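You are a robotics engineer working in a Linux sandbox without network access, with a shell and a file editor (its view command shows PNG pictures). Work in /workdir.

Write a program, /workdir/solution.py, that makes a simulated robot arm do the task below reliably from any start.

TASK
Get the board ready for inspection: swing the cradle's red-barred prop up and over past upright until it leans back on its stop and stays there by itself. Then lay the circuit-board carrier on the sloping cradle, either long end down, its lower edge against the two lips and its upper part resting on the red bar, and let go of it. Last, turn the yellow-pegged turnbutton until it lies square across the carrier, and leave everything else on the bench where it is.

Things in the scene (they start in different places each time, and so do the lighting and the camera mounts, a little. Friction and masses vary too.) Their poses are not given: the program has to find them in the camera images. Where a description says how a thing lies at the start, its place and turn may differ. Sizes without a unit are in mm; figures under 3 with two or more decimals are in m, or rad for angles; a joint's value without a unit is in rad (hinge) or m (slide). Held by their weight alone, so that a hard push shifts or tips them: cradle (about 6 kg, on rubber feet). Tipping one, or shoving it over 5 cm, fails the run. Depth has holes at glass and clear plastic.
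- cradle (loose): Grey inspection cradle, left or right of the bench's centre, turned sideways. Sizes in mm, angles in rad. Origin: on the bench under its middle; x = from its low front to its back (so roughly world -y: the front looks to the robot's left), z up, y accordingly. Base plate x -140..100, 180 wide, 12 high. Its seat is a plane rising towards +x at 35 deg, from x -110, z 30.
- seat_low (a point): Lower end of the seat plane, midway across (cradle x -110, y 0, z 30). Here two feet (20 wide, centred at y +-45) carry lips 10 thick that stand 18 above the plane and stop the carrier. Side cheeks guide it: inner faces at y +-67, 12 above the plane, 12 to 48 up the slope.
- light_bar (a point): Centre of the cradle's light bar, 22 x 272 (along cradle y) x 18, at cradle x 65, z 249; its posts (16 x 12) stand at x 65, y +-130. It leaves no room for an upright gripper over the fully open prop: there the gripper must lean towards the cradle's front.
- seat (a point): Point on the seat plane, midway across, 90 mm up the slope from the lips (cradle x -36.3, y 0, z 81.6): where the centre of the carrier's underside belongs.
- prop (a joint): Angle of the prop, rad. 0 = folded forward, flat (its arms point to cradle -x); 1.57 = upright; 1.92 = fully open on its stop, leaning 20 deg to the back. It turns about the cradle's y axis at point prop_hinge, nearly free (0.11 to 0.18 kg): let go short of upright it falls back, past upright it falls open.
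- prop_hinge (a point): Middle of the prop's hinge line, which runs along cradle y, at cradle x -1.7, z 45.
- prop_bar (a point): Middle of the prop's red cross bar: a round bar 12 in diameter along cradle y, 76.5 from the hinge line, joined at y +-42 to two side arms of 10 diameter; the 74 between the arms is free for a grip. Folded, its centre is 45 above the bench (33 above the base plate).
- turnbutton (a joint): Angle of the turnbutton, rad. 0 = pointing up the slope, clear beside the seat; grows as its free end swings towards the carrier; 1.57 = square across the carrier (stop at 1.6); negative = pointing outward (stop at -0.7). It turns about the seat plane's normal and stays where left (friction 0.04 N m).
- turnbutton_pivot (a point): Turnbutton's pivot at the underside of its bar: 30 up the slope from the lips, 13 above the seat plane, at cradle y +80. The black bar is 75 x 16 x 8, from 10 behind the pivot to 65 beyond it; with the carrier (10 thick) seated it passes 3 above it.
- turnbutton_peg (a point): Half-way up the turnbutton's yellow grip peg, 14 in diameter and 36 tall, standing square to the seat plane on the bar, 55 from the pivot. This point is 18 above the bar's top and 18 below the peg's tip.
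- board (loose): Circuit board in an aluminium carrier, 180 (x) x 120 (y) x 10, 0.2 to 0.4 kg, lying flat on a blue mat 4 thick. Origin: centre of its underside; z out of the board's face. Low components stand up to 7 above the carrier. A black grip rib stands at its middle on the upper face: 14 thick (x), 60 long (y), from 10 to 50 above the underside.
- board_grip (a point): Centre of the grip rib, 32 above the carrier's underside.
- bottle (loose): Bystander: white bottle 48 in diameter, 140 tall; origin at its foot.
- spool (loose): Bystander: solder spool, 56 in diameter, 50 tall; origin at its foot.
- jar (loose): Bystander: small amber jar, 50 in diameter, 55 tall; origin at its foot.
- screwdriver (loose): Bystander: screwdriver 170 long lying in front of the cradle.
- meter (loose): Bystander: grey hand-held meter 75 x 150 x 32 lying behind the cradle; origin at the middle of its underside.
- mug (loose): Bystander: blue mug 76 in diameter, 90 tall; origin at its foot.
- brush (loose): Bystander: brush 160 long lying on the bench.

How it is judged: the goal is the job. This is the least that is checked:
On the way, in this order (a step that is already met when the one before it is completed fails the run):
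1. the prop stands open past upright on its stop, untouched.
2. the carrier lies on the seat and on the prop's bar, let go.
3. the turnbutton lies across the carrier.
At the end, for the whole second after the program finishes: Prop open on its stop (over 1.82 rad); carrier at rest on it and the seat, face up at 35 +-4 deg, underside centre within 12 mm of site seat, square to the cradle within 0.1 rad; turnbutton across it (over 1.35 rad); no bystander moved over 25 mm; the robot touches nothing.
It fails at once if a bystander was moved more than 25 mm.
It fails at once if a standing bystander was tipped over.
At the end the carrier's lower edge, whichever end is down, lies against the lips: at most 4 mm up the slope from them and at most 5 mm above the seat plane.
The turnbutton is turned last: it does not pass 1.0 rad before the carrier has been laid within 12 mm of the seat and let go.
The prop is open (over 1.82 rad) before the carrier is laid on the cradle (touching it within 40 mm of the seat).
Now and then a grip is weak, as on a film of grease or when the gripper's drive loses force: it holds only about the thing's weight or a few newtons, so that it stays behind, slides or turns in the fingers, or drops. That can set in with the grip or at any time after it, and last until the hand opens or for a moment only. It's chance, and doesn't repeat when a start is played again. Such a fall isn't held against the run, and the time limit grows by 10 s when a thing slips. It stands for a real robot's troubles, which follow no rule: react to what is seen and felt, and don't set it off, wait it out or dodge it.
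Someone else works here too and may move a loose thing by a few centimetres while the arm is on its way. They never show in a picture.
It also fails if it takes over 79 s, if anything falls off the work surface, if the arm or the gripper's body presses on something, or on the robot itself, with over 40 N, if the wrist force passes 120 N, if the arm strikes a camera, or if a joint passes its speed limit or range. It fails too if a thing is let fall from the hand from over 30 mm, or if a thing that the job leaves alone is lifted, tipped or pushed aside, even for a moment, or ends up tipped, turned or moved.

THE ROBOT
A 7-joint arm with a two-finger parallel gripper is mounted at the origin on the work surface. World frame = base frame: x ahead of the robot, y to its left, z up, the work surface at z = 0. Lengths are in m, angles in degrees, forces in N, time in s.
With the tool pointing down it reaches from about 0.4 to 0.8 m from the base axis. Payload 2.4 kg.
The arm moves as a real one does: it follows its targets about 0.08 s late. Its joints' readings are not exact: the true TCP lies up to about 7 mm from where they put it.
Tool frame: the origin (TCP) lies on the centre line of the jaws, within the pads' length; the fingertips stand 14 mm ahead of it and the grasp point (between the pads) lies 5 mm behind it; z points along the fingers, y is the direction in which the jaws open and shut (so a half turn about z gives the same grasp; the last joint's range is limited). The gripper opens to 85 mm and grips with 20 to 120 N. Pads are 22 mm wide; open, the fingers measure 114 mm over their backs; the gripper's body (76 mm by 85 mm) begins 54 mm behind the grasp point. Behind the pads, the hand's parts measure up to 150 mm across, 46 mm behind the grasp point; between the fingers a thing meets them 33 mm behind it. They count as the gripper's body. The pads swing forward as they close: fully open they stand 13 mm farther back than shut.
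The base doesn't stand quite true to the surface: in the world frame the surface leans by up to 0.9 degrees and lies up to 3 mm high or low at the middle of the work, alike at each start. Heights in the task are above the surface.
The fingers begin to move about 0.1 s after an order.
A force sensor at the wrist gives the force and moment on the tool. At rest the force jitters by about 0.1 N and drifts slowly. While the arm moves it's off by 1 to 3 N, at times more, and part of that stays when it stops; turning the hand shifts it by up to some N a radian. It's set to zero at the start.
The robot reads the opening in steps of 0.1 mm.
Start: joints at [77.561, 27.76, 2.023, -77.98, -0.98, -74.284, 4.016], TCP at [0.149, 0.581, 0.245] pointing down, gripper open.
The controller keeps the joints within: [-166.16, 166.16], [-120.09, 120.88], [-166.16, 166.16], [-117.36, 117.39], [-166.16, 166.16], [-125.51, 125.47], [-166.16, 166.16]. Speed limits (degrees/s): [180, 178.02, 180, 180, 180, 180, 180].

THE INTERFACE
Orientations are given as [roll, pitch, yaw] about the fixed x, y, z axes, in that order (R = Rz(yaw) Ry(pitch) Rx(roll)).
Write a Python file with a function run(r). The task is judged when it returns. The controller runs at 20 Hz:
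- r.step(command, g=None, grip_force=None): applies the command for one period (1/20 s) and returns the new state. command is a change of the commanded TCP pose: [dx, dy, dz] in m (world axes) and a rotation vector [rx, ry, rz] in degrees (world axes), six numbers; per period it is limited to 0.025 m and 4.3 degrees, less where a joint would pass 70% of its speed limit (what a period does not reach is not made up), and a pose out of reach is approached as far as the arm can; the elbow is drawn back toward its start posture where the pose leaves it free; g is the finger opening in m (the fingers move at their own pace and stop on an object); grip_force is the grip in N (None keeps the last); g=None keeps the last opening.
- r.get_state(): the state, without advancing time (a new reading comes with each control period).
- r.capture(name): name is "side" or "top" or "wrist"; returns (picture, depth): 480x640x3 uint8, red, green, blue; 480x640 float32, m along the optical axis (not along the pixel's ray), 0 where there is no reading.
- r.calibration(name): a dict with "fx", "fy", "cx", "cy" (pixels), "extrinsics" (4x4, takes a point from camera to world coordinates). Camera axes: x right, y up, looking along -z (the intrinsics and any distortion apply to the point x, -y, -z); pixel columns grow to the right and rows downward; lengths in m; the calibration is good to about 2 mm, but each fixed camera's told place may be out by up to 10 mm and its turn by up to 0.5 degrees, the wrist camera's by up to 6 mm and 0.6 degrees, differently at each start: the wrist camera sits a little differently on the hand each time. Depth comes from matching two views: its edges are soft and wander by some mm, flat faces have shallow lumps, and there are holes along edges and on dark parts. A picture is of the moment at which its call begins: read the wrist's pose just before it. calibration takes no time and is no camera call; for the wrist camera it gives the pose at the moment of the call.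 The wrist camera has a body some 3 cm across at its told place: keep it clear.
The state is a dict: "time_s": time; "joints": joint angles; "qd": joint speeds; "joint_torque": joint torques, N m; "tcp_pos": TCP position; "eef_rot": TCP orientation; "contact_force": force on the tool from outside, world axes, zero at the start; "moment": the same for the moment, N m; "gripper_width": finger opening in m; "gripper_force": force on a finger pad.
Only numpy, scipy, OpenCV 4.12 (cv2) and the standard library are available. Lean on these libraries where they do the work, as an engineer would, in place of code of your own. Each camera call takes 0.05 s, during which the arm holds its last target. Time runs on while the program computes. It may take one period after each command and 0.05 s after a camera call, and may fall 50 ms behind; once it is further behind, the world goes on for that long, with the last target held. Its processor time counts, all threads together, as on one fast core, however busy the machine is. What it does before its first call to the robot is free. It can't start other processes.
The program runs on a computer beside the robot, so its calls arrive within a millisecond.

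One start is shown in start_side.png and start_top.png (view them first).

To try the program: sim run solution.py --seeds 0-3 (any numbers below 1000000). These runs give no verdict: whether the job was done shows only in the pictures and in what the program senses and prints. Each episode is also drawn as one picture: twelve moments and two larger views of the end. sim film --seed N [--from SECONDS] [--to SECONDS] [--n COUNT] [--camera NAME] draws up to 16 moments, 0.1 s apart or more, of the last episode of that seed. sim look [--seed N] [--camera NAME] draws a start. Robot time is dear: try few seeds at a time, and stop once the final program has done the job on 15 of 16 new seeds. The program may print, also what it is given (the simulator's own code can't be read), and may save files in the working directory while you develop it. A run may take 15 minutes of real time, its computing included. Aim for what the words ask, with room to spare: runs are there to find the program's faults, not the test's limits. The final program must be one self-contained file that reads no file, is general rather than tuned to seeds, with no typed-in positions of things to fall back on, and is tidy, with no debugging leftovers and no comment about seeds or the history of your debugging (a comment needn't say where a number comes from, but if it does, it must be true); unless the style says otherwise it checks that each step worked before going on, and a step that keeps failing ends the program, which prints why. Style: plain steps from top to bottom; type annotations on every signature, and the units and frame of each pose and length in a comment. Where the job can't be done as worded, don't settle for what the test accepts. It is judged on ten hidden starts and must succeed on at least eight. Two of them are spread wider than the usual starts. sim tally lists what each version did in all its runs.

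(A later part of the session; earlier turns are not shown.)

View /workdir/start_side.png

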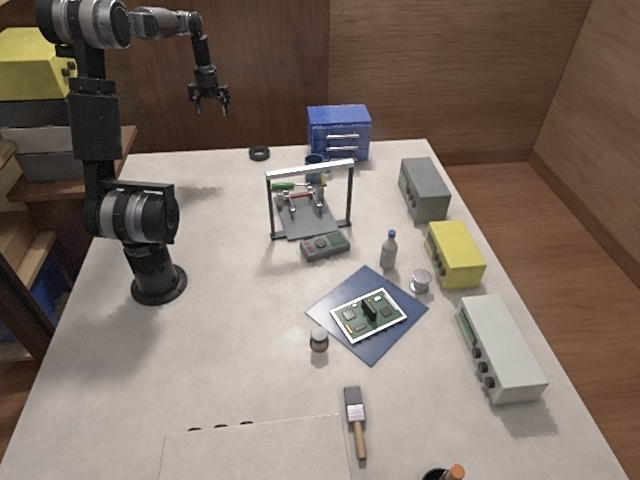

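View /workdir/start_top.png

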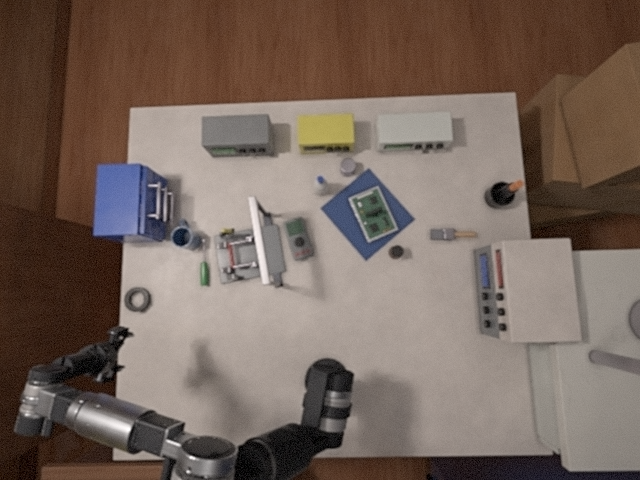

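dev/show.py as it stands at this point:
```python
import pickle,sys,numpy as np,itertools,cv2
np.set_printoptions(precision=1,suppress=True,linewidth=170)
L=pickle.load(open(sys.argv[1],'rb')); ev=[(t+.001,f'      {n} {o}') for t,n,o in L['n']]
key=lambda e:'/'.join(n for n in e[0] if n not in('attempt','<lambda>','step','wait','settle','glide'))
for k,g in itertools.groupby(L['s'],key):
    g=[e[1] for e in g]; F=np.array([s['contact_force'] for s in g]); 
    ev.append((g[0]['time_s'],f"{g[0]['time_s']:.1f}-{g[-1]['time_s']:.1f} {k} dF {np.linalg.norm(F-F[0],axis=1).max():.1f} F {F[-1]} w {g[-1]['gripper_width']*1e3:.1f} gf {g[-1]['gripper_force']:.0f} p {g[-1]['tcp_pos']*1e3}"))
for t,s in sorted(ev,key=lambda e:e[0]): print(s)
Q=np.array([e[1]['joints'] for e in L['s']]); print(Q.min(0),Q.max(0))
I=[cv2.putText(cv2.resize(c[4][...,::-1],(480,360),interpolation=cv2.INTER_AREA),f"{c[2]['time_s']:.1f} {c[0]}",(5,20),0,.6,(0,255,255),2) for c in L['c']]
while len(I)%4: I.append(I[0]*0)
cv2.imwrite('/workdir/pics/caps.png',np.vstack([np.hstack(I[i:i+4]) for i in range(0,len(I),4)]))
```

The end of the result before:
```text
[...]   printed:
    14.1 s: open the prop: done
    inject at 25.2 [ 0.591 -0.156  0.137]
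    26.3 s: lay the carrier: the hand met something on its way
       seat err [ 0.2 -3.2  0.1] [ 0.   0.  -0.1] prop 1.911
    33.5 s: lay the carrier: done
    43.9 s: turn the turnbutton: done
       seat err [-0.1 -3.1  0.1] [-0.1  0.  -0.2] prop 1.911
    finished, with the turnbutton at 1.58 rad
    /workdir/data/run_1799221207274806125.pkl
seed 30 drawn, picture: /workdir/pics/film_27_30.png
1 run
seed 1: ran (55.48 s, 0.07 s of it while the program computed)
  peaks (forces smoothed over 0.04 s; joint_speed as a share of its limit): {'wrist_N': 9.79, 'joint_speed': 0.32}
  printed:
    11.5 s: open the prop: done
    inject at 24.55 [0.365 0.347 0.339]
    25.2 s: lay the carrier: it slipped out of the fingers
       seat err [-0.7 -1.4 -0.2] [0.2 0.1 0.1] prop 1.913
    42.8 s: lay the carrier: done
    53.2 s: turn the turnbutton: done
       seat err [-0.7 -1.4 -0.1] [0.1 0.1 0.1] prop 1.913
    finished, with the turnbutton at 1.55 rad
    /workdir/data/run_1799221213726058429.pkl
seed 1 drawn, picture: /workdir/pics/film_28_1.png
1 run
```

```bash
cd /workdir/dev; python3 show.py ../data/run_1799221213726058429.pkl >/dev/null; python3 -c "
import cv2; i=cv2.imread('../pics/caps.png'); cv2.imwrite('../pics/a.png',i[1080:1800])"; python3 show.py ../data/run_1799221196282223772.pkl | tail -32;  python3 -c "
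import cv2,numpy as np; i=cv2.imread('../pics/caps.png'); cv2.imwrite('../pics/a.png',np.vstack([cv2.imread('../pics/a.png'),i[1080:]]))"
```

View /workdir/pics/a.png

View /workdir/pics/film_29_12.png

```text
19.2-19.6 lay_carrier/pick_up_carrier/grip/fingers/_step dF 2.2 F [ 0.4  0.3 -0.4] w 13.1 gf 60 p [ 541.2 -127.6   33.7]
      measure_carrier [ 541.9 -127.5   -1. ] [  -0.5    0.9 -114.2]
      held_carrier [ 0.9  0.1 34.7] [179.9  -0.1  90.4]
19.7-20.8 lay_carrier/pick_up_carrier/move/_step dF 1.8 F [ 0.2  0.4 -2.3] w 13.1 gf 60 p [ 542.6 -128.6  125.1]
      measure_carrier [ 542.6 -127.9   15.5] [  -0.3    1.  -114. ]
      held_carrier [ 0.8  0.1 34.7] [179.9  -0.2  90.2]
      measure_carrier [ 543.5 -128.7   90.5] [  -0.3    1.  -114. ]
      held_carrier [ 1.   0.2 34.7] [179.9  -0.2  90. ]
      measure_carrier [ 543.5 -128.6   90.2] [  -0.4    0.9 -114.1]
      held_carrier [ 1.  -0.1 34.7] [179.9  -0.2  90.1]
      least_tilt [0. 0. 0.] [0. 0. 0.]
20.9-25.4 lay_carrier/seat_carrier/survey_cradle/travel/move/_step dF 4.4 F [ 0.9 -0.3 -1.3] w 1.7 gf 0 p [449.8 407.4 188.6]
25.4-25.9 get_clear/_step dF 2.6 F [-0.2  0.5  0.1] w 0.0 gf 0 p [450.7 405.1 186.6]
26.0-26.4 get_clear/fingers/_step dF 0.4 F [-0.   0.3  0.2] w 40.0 gf 0 p [450.5 405.3 184.9]
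26.6-26.6 lay_carrier/pick_up_carrier/order_fingers/_step dF 0.0 F [-0.   0.2  0.3] w 40.0 gf 0 p [450.6 405.3 184.9]
      least_tilt [0. 0. 0.] [0. 0. 0.]
26.6-28.6 lay_carrier/pick_up_carrier/travel/move/_step dF 1.4 F [0.3 0.5 0.3] w 46.0 gf 0 p [455.7 362.8 137.9]
      measure_carrier [463.6 397.   41. ] [  -0.5   19.8 -103.8]
      least_tilt [0. 0. 0.] [0. 0. 0.]
      measure_carrier [464.1 396.5  40.7] [  -0.5   19.8 -103.7]
28.7-29.8 lay_carrier/pick_up_carrier/move/_step dF 1.0 F [-0.   0.3  0.5] w 46.0 gf 0 p [461.5 385.4  73.2]
29.9-30.2 lay_carrier/pick_up_carrier/grip/fingers/_step dF 4.1 F [-0.8 -2.   3.6] w 13.1 gf 60 p [461.7 385.5  73.4]
      measure_carrier [464.7 396.7  40.5] [  -0.6   19.9 -104. ]
      held_carrier [ 0.5  0.3 34.9] [179.9  -0.   90.2]
30.4-32.6 lay_carrier/pick_up_carrier/move/_step dF 109.1 F [-7.2  1.5 77.8] w 13.3 gf 238 p [467.2 376.7  96.4]
      measure_carrier [464.9 394.7  55.5] [  -0.5   20.8 -103.8]
      held_carrier [ 0.4 -0.2 34.9] [179.9  -0.7  90.2]
32.6-33.2 get_clear/_step dF 0.2 F [-7.4  1.4 77.9] w 13.3 gf 238 p [467.2 376.7  96.4]
33.2-34.2 get_clear/back_off/move/_step dF 55.3 F [-8.9  1.7 86.9] w 13.3 gf 234 p [466.6 377.2  97.3]
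34.2-34.8 get_clear/_step dF 0.7 F [-8.8  1.4 86.9] w 13.3 gf 234 p [466.6 377.2  97.3]
34.9-35.8 get_clear/back_off/move/_step dF 71.8 F [-8.4  1.3 87.4] w 13.3 gf 235 p [466.7 377.   97.3]
[  -9.8   13.7  -12.6 -101.4  -20.2 -107.2    4. ] [ 77.6  52.5  15.8 -52.8  18.7 -34.   68.7]
```

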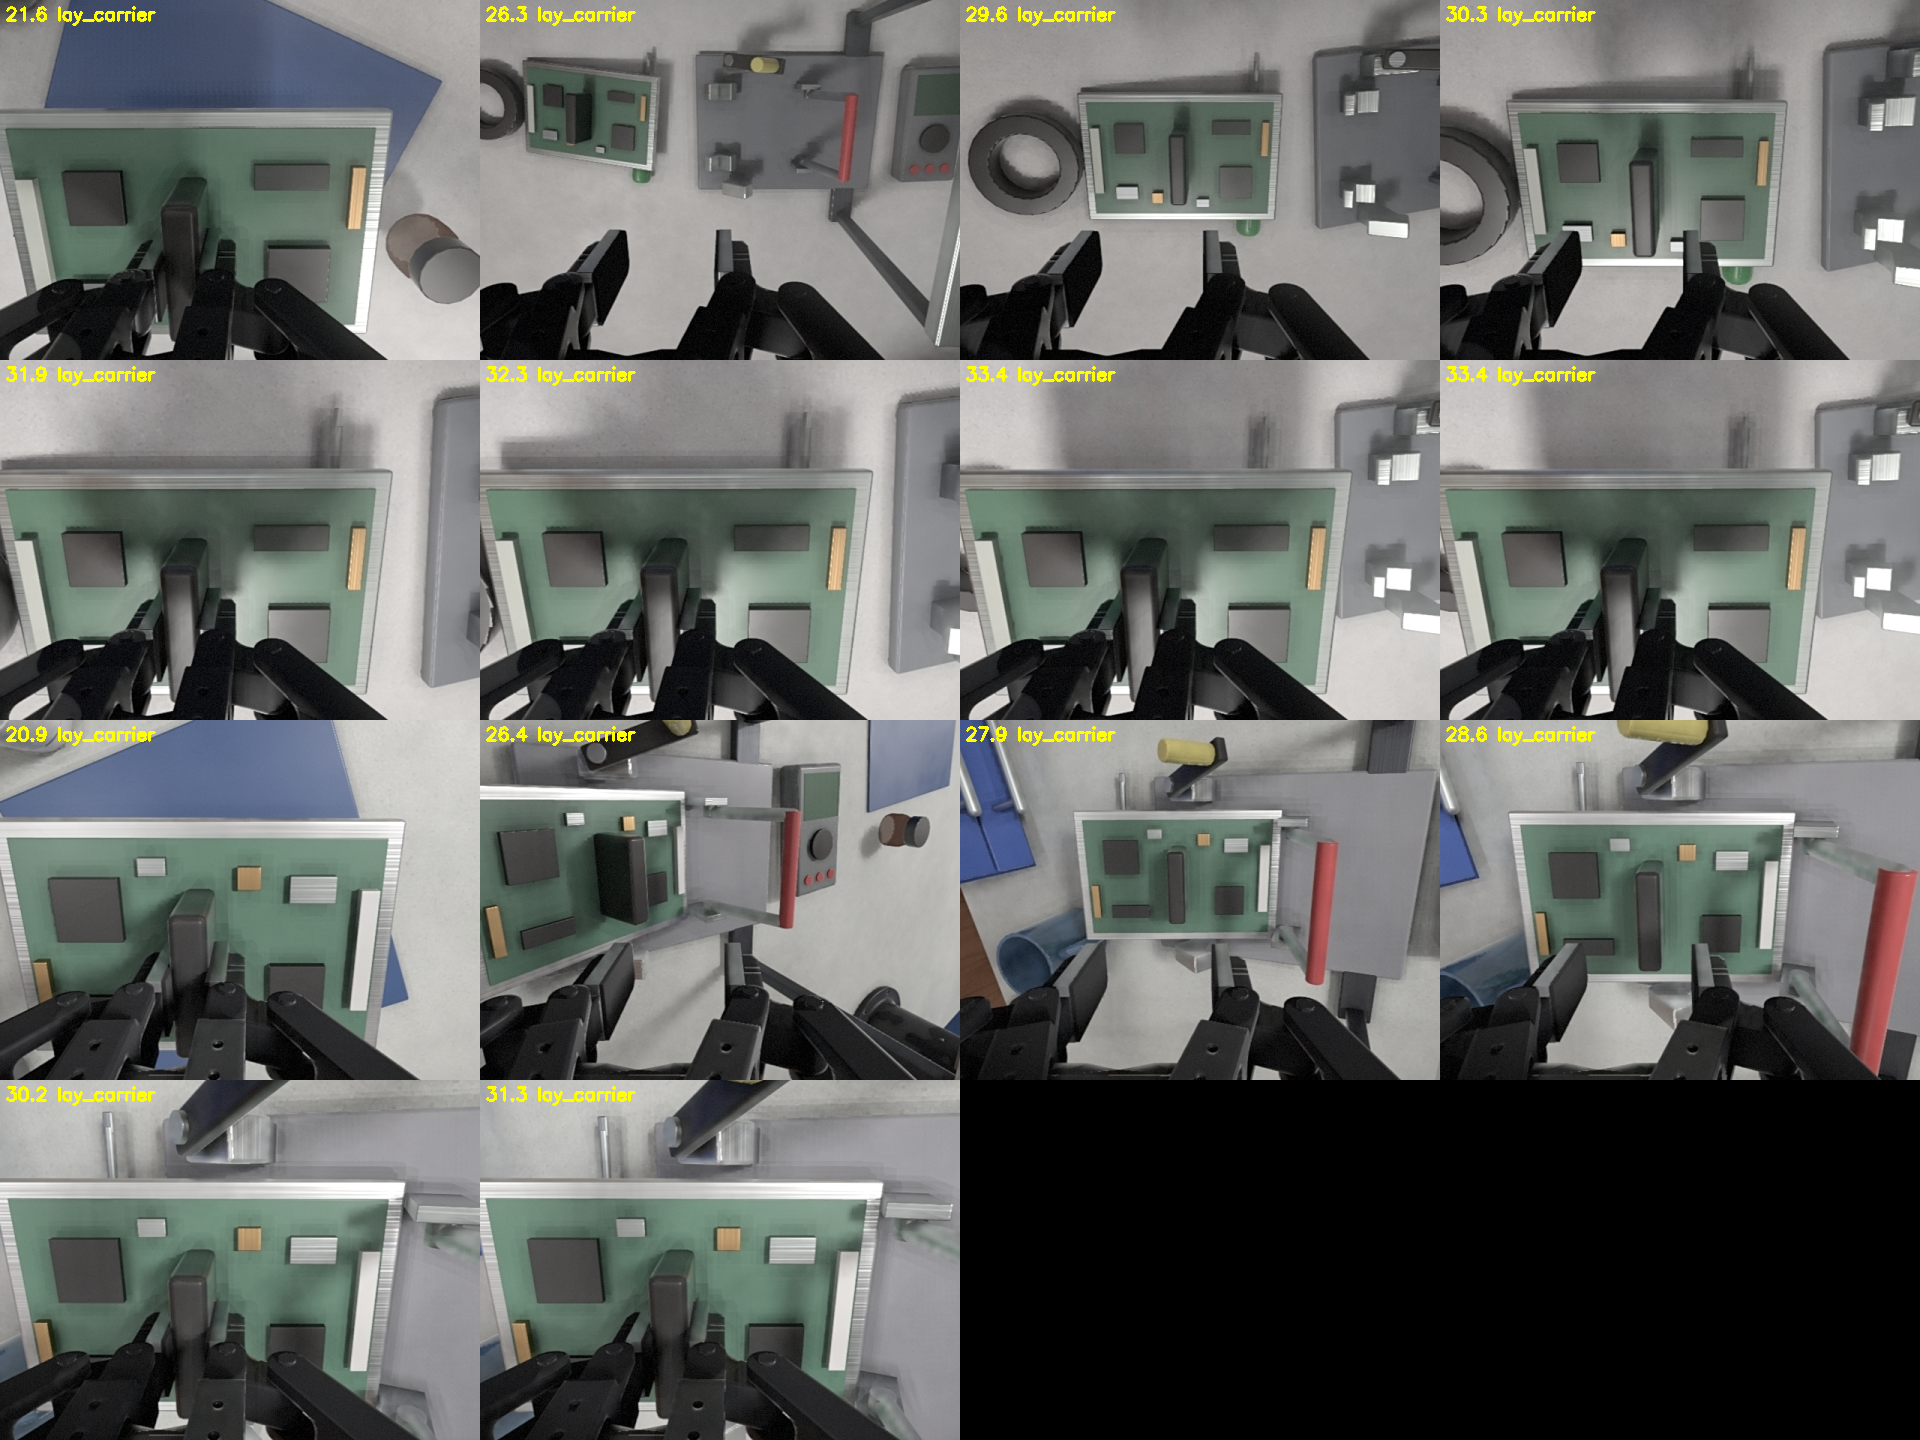

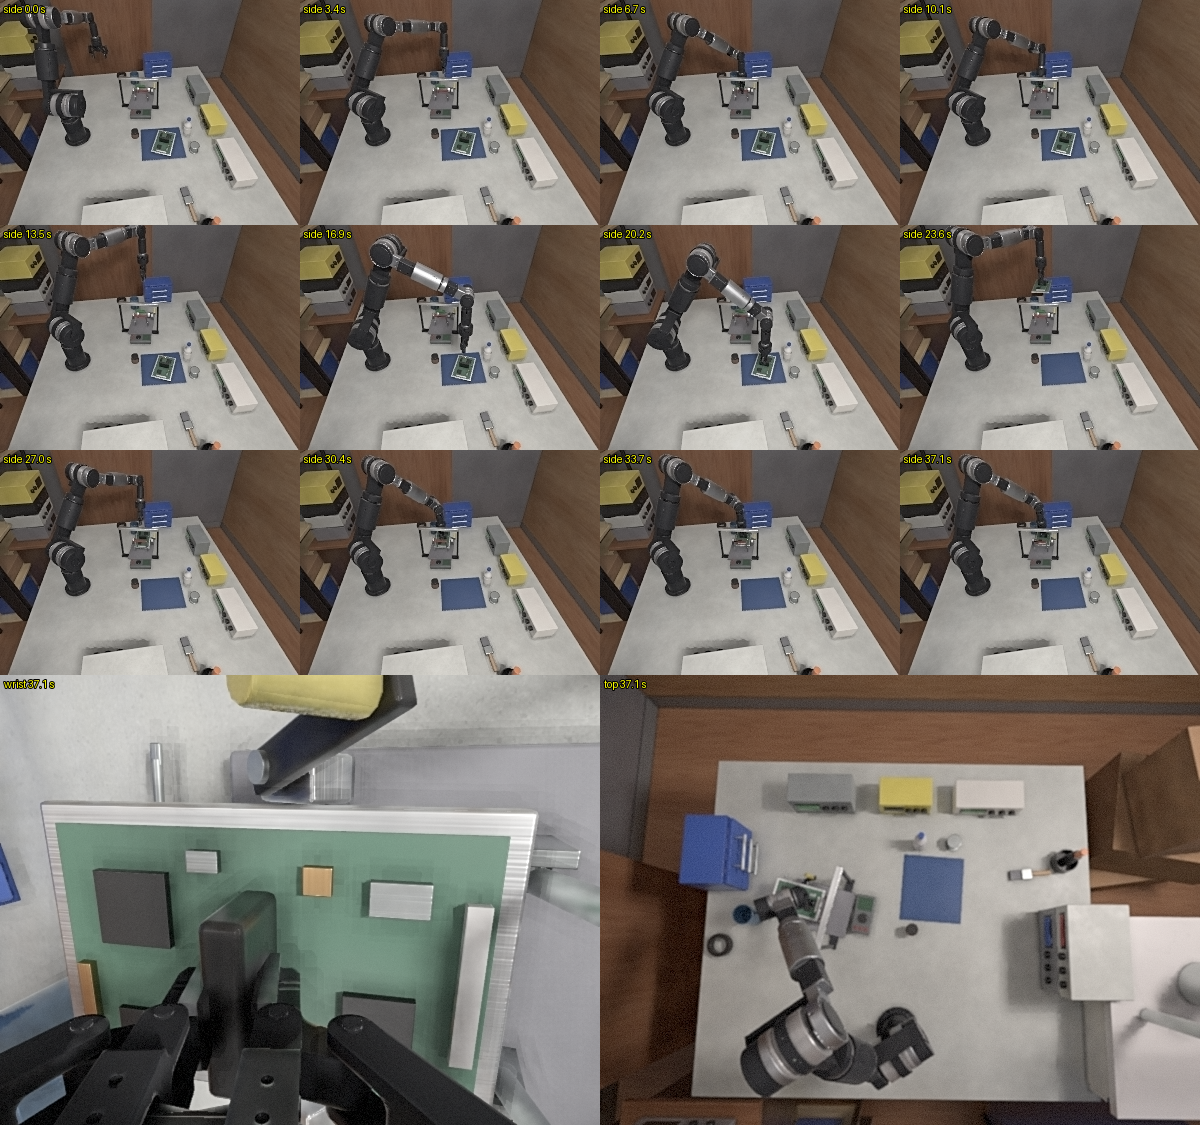

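```bash
cd /workdir; python3 - <<'E'
import pickle,glob,numpy as np
np.set_printoptions(precision=1,suppress=True,linewidth=170)
L=pickle.load(open('data/run_1799221196282223772.pkl','rb'))
for n,s in L['s']:
    if 30.1<s['time_s']<34: print(round(s['time_s'],2),s['contact_force'],s['moment'],s['tcp_pos']*1e3,s['eef_rot'],s['joints'],round(s['gripper_force']))
E
sim film --seed 12 --from 30 --to 33 --n 4 --camera side
```

```text
30.15 [-0.5 -1.8  3.9] [-0.5  0.1  0. ] [461.7 385.5  73.4] [-160.2    0.4  -13.6] [  32.8   31.1    4.9 -101.2   18.6  -34.    36.1] 59
30.2 [-0.7 -2.   3.6] [-0.5  0.2  0.1] [461.7 385.5  73.4] [-160.2    0.4  -13.6] [  32.8   31.1    4.9 -101.2   18.6  -34.    36.1] 59
30.25 [-0.8 -2.   3.6] [-0.5  0.1  0. ] [461.7 385.5  73.4] [-160.2    0.4  -13.6] [  32.8   31.1    4.9 -101.2   18.6  -34.    36.1] 60
30.35 [-0.6 -1.8  1.5] [-0.6  0.1  0. ] [461.7 385.5  73.4] [-160.2    0.4  -13.6] [  32.8   31.1    4.9 -101.2   18.6  -34.    36.1] 59
30.4 [ 0.1  0.6 -2.7] [-0.4  0.1  0. ] [461.7 385.6  74.1] [-160.1    0.4  -13.6] [  32.8   31.     4.9 -101.2   18.6  -34.1   36.1] 59
30.45 [-0.2  0.5 -3.2] [-0.4  0.1 -0. ] [460.9 385.5  76.2] [-160.2    0.5  -13.5] [  32.8   30.8    4.9 -101.2   18.6  -34.4   36.1] 59
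30.5 [-0.5  1.2 -2.3] [-0.3  0.1 -0. ] [460.1 385.3  80.2] [-160.1    0.5  -13.4] [  32.7   30.3    4.9 -101.2   18.6  -34.8   36.2] 59
30.55 [-0.2  1.8 -2.4] [-0.   0.  -0.1] [460.2 384.9  85. ] [-160.     0.4  -13.4] [  32.7   29.8    4.9 -101.2   18.6  -35.2   36.2] 59
30.6 [ 0.1  2.6 -1.8] [ 0.2 -0.1 -0.1] [460.8 384.4  88.6] [-159.8    0.3  -13.4] [  32.7   29.5    4.8 -101.2   18.6  -35.4   36.2] 58
30.65 [ 0.7  4.3 -2. ] [ 0.5 -0.1 -0.1] [461.3 384.1  90.2] [-159.8    0.2  -13.5] [  32.7   29.3    4.8 -101.2   18.6  -35.4   36.2] 58
30.7 [ 1.6  6.5 -1.6] [ 0.9 -0.3 -0. ] [461.2 384.   90.2] [-159.8    0.2  -13.5] [  32.7   29.3    4.8 -101.2   18.6  -35.4   36.2] 58
30.75 [ 1.6  7.  -1.2] [ 1.  -0.3 -0.1] [461.2 383.9  90.2] [-159.8    0.2  -13.5] [  32.7   29.3    4.8 -101.2   18.6  -35.4   36.2] 59
30.8 [ 1.4  8.8 -0.3] [ 1.3 -0.2 -0. ] [461.3 383.9  90.1] [-159.8    0.2  -13.5] [  32.7   29.3    4.8 -101.2   18.6  -35.4   36.2] 59
30.85 [ 2.2 12.2  0.4] [ 2.1 -0.4 -0. ] [461.4 383.6  89.7] [-159.8    0.2  -13.5] [  32.7   29.3    4.8 -101.2   18.6  -35.4   36.2] 59
30.9 [ 3.1 15.9  1.1] [ 3.  -0.6 -0. ] [461.6 383.3  89.1] [-159.8    0.2  -13.5] [  32.6   29.4    4.8 -101.2   18.6  -35.4   36.1] 59
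30.95 [ 3.2 17.4  1.5] [ 3.3 -0.6 -0. ] [461.7 383.2  88.6] [-159.9    0.2  -13.5] [  32.6   29.5    4.8 -101.2   18.6  -35.4   36.1] 59
31.0 [ 3.4 17.6  1.4] [ 3.3 -0.7 -0. ] [461.7 383.2  88.4] [-159.9    0.2  -13.5] [  32.6   29.5    4.8 -101.2   18.6  -35.4   36.1] 59
31.05 [ 3.4 17.4  1.3] [ 3.3 -0.7 -0.1] [461.7 383.2  88.4] [-159.9    0.2  -13.5] [  32.6   29.5    4.8 -101.2   18.6  -35.4   36.1] 59
31.1 [ 3.4 17.4  1.4] [ 3.3 -0.6 -0.1] [461.7 383.2  88.4] [-159.9    0.2  -13.5] [  32.6   29.5    4.8 -101.2   18.6  -35.4   36.1] 59
31.15 [ 3.1 18.3  2. ] [ 3.5 -0.6 -0. ] [461.8 383.1  88.4] [-159.9    0.2  -13.5] [  32.6   29.5    4.8 -101.2   18.6  -35.4   36.1] 59
31.2 [ 4.1 20.4  2.5] [ 4.  -0.8 -0. ] [461.8 383.   88.3] [-159.9    0.3  -13.5] [  32.6   29.5    4.8 -101.2   18.7  -35.4   36. ] 59
31.25 [ 4.2 21.1  3. ] [ 4.1 -0.8 -0. ] [461.8 382.9  88.2] [-159.8    0.3  -13.5] [  32.6   29.5    4.8 -101.2   18.7  -35.3   36. ] 59
31.3 [ 4.2 21.   2.9] [ 4.1 -0.8 -0. ] [461.8 382.9  88.2] [-159.8    0.3  -13.5] [  32.5   29.5    4.8 -101.2   18.7  -35.3   36. ] 59
31.4 [ 4.5 21.2  3.1] [ 4.2 -0.9 -0. ] [461.8 382.9  88.2] [-159.8    0.3  -13.5] [  32.5   29.5    4.8 -101.2   18.7  -35.4   36. ] 59
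31.45 [ 7.6 21.  -1.2] [ 4.1 -1.5 -0.2] [461.5 382.7  88.5] [-159.9    0.3  -13.5] [  32.5   29.5    4.8 -101.2   18.7  -35.4   36. ] 58
31.5 [ 8.7 23.2 -7.3] [ 4.5 -1.8 -0.2] [460.7 381.8  90.7] [-159.9    0.4  -13.5] [  32.5   29.2    4.7 -101.2   18.7  -35.8   36.1] 61
31.55 [ 8.1 30.1 -9.6] [ 6.2 -1.9 -0.1] [459.4 380.4  96.1] [-160.     0.6  -13.5] [  32.5   28.6    4.6 -101.3   18.7  -36.5   36.2] 72
31.6 [ 7.9 29.9 -8.7] [ 6.2 -1.7 -0.1] [457.7 378.2 104.3] [-160.     0.7  -13.4] [  32.5   27.7    4.5 -101.3   18.6  -37.6   36.3] 73
31.65 [ 5.7 18.7  3.4] [ 3.4 -1.  -0. ] [455.8 374.  114.4] [-160.2    0.8  -13.3] [  32.5   26.6    4.2 -101.3   18.3  -38.9   36.5] 60
31.7 [-0.1 -0.5 -2.1] [-0.4  0.1  0. ] [452.7 364.1 123.9] [-161.1    1.1  -13.2] [  32.3   25.4    3.7 -101.3   17.7  -41.    36.7] 60
31.75 [-0.6  5.4  4.1] [1.2 0.1 0.2] [453.5 358.  133.4] [-161.2    0.9  -13.4] [  32.2   24.3    3.3 -101.3   17.5  -42.1   36.8] 60
31.8 [-0.2 -0.4  2.7] [-0.2  0.1  0. ] [456.  357.1 135.4] [-161.     0.6  -13.7] [  32.1   24.2    3.2 -101.3   17.5  -41.9   36.8] 60
31.85 [1.4 2.4 2. ] [ 0.2 -0.2  0.1] [458.6 358.8 128.4] [-160.9    0.4  -13.7] [  32.1   24.9    3.3 -101.4   17.6  -40.8   36.6] 60
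31.9 [1.8 5.7 2.4] [ 0.8 -0.4  0.2] [460.2 362.6 116.9] [-160.8    0.4  -13.8] [  32.1   26.2    3.5 -101.4   17.9  -39.4   36.4] 61
31.95 [-4.   8.3 63. ] [0.  1.1 0.3] [461.9 368.5 107.3] [-160.5    0.3  -13.8] [  32.2   27.3    3.9 -101.3   18.1  -38.1   36.3] 135
32.0 [-11.4  -0.9  93.1] [-2.7  2.7  0.5] [462.9 372.5 101.1] [-160.5    0.4  -13.6] [  32.2   28.1    4.1 -101.1   18.1  -37.5   36.2] 207
32.05 [-15.   -4.4 109.6] [-4.   3.5  0.6] [463.8 374.5  97.6] [-160.5    0.3  -13.5] [  32.3   28.6    4.2 -100.9   18.1  -37.2   36.1] 247
32.1 [-1.8 -1.6 70.5] [-3.   0.6  0.4] [466.5 375.6  96.4] [-160.2   -0.1  -13.5] [  32.3   28.8    4.2 -100.8   18.2  -36.6   35.9] 236
32.15 [-7.4  1.3 77.3] [-2.1  1.2  0.3] [467.  376.4  96.3] [-160.1   -0.1  -13.6] [  32.3   28.9    4.3 -100.8   18.2  -36.4   35.9] 238
32.2 [-7.1  1.8 78. ] [-2.   1.1  0.3] [467.1 376.6  96.3] [-160.    -0.1  -13.6] [  32.3   28.9    4.3 -100.8   18.2  -36.4   35.9] 237
32.25 [-7.3  1.4 77.8] [-2.1  1.1  0.3] [467.1 376.6  96.3] [-160.    -0.1  -13.6] [  32.3   28.9    4.3 -100.8   18.3  -36.3   35.9] 237
32.3 [-7.3  1.3 78.1] [-2.1  1.2  0.3] [467.1 376.6  96.3] [-160.    -0.1  -13.6] [  32.3   28.9    4.3 -100.8   18.3  -36.3   35.9] 237
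32.35 [-7.3  1.4 77.8] [-2.1  1.1  0.3] [467.1 376.6  96.4] [-160.    -0.1  -13.6] [  32.3   28.9    4.3 -100.8   18.3  -36.3   35.9] 237
32.4 [-7.1  1.3 77.9] [-2.1  1.1  0.3] [467.1 376.6  96.4] [-160.    -0.1  -13.6] [  32.3   28.9    4.3 -100.8   18.3  -36.3   35.9] 237
32.45 [-7.2  1.3 77.9] [-2.1  1.2  0.3] [467.1 376.7  96.4] [-160.    -0.1  -13.6] [  32.3   28.9    4.3 -100.8   18.3  -36.3   35.9] 238
32.5 [-7.3  1.4 77.8] [-2.1  1.2  0.3] [467.1 376.7  96.4] [-160.    -0.1  -13.6] [  32.3   28.9    4.3 -100.8   18.3  -36.3   35.9] 238
32.55 [-7.3  1.4 77.8] [-2.   1.1  0.3] [467.1 376.7  96.4] [-160.    -0.2  -13.6] [  32.3   28.9    4.3 -100.8   18.3  -36.3   35.9] 238
32.6 [-7.2  1.5 77.8] [-2.1  1.2  0.3] [467.2 376.7  96.4] [-160.    -0.2  -13.5] [  32.3   28.9    4.3 -100.8   18.3  -36.3   35.9] 238
32.65 [-7.3  1.4 78. ] [-2.1  1.2  0.3] [467.2 376.7  96.4] [-160.    -0.2  -13.5] [  32.3   28.9    4.3 -100.8   18.3  -36.3   35.9] 238
32.7 [-7.2  1.4 77.9] [-2.1  1.2  0.3] [467.2 376.7  96.4] [-160.    -0.2  -13.5] [  32.3   28.9    4.3 -100.8   18.3  -36.3   35.9] 238
32.75 [-7.4  1.5 77.9] [-2.1  1.2  0.3] [467.2 376.7  96.4] [-160.    -0.2  -13.5] [  32.3   28.9    4.3 -100.8   18.3  -36.3   35.9] 238
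32.8 [-7.5  1.3 77.8] [-2.1  1.2  0.3] [467.2 376.7  96.4] [-160.    -0.2  -13.5] [  32.3   28.9    4.3 -100.8   18.3  -36.3   35.9] 238
32.85 [-7.3  1.5 77.9] [-2.1  1.2  0.3] [467.2 376.7  96.4] [-160.    -0.2  -13.5] [  32.3   28.9    4.3 -100.8   18.3  -36.3   35.9] 238
32.9 [-7.3  1.3 77.9] [-2.   1.2  0.3] [467.2 376.7  96.4] [-160.    -0.2  -13.5] [  32.3   28.9    4.3 -100.8   18.3  -36.3   35.9] 238
32.95 [-7.4  1.4 77.9] [-2.   1.2  0.3] [467.2 376.7  96.4] [-160.    -0.2  -13.5] [  32.3   28.9    4.3 -100.8   18.3  -36.3   35.9] 238
33.0 [-7.4  1.5 77.9] [-2.   1.2  0.3] [467.2 376.7  96.4] [-160.    -0.2  -13.5] [  32.3   28.9    4.3 -100.8   18.3  -36.3   35.9] 238
33.05 [-7.5  1.3 77.9] [-2.   1.2  0.3] [467.2 376.7  96.4] [-160.    -0.2  -13.6] [  32.3   28.9    4.3 -100.8   18.3  -36.3   35.9] 238
33.1 [-7.4  1.4 77.9] [-2.   1.2  0.3] [467.2 376.7  96.4] [-160.    -0.2  -13.6] [  32.3   28.9    4.3 -100.8   18.3  -36.3   35.9] 238
33.15 [-7.5  1.4 77.9] [-2.1  1.2  0.3] [467.2 376.7  96.4] [-160.    -0.2  -13.6] [  32.3   28.9    4.3 -100.8   18.3  -36.3   35.9] 238
33.2 [-7.4  1.4 77.9] [-2.1  1.2  0.3] [467.2 376.7  96.4] [-160.    -0.2  -13.6] [  32.3   28.9    4.3 -100.8   18.3  -36.3   35.9] 238
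33.25 [-7.5  1.2 76.6] [-2.1  1.2  0.3] [467.2 376.7  96.5] [-160.    -0.2  -13.6] [  32.3   28.8    4.3 -100.8   18.3  -36.3   35.9] 236
33.3 [-4.1  0.8 68.7] [-2.1  0.7  0.2] [467.1 376.7  97.3] [-160.    -0.2  -13.6] [  32.3   28.8    4.3 -100.8   18.3  -36.4   35.9] 225
33.35 [ 0.9  1.6 52.3] [-1.5 -0.2  0.1] [466.6 375.9  99.7] [-160.    -0.2  -13.6] [  32.3   28.5    4.2 -100.9   18.3  -36.6   35.9] 193
33.4 [ 4.   4.5 29.1] [-0.4 -1.1 -0.1] [464.9 373.7 103.7] [-160.1   -0.   -13.6] [  32.2   27.9    4.2 -101.    18.3  -37.2   35.9] 144
33.45 [ 1.   1.4 22. ] [-0.1  0.2 -0.2] [462.3 370.3 108.3] [-160.2    0.3  -13.7] [  32.1   27.3    4.  -101.2   18.3  -38.    36.1] 99
33.5 [-2.6  4.7 26.7] [0.3 0.7 0.1] [462.1 369.8 108.2] [-160.2    0.2  -13.7] [  32.1   27.2    4.  -101.3   18.3  -37.9   36.1] 106
33.55 [-5.   6.7 56.4] [-0.   1.4  0.2] [463.3 371.9 103.7] [-160.1    0.2  -13.8] [  32.2   27.8    4.1 -101.3   18.4  -37.3   36.1] 164
33.6 [-8.2  2.9 80.1] [-1.8  2.2  0.2] [464.1 374.5  98.9] [-160.1    0.2  -13.7] [  32.3   28.4    4.2 -101.1   18.4  -36.8   36.1] 220
33.65 [-11.2  -0.1  91.5] [-2.7  2.8  0.4] [464.4 375.8  96.5] [-160.2    0.3  -13.7] [  32.3   28.7    4.3 -100.9   18.4  -36.7   36. ] 246
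33.7 [-10.5  -2.7  90.1] [-3.1  2.7  0.2] [464.7 376.1  96.1] [-160.2    0.3  -13.6] [  32.3   28.8    4.3 -100.9   18.4  -36.7   36. ] 248
33.75 [-8.9  0.6 90.1] [-2.2  2.5  0.4] [466.4 376.5  96.7] [-160.    -0.   -13.7] [  32.3   28.8    4.3 -100.9   18.3  -36.5   36. ] 241
33.8 [-9.1  0.8 87.9] [-2.1  2.4  0.4] [466.6 377.   97.1] [-160.    -0.1  -13.6] [  32.3   28.8    4.3 -100.8   18.3  -36.4   35.9] 236
33.85 [-8.3  1.4 87.8] [-1.9  2.4  0.4] [466.7 377.1  97.2] [-160.    -0.1  -13.6] [  32.3   28.8    4.3 -100.8   18.3  -36.4   36. ] 235
33.9 [-9.   1.6 87.1] [-2.   2.3  0.3] [466.6 377.1  97.3] [-160.    -0.   -13.7] [  32.3   28.8    4.3 -100.8   18.4  -36.4   36.1] 234
33.95 [-8.7  1.5 87. ] [-2.   2.2  0.4] [466.6 377.1  97.3] [-160.    -0.1  -13.6] [  32.3   28.8    4.3 -100.8   18.4  -36.4   35.9] 234
picture: /workdir/pics/part_0_12.png
```

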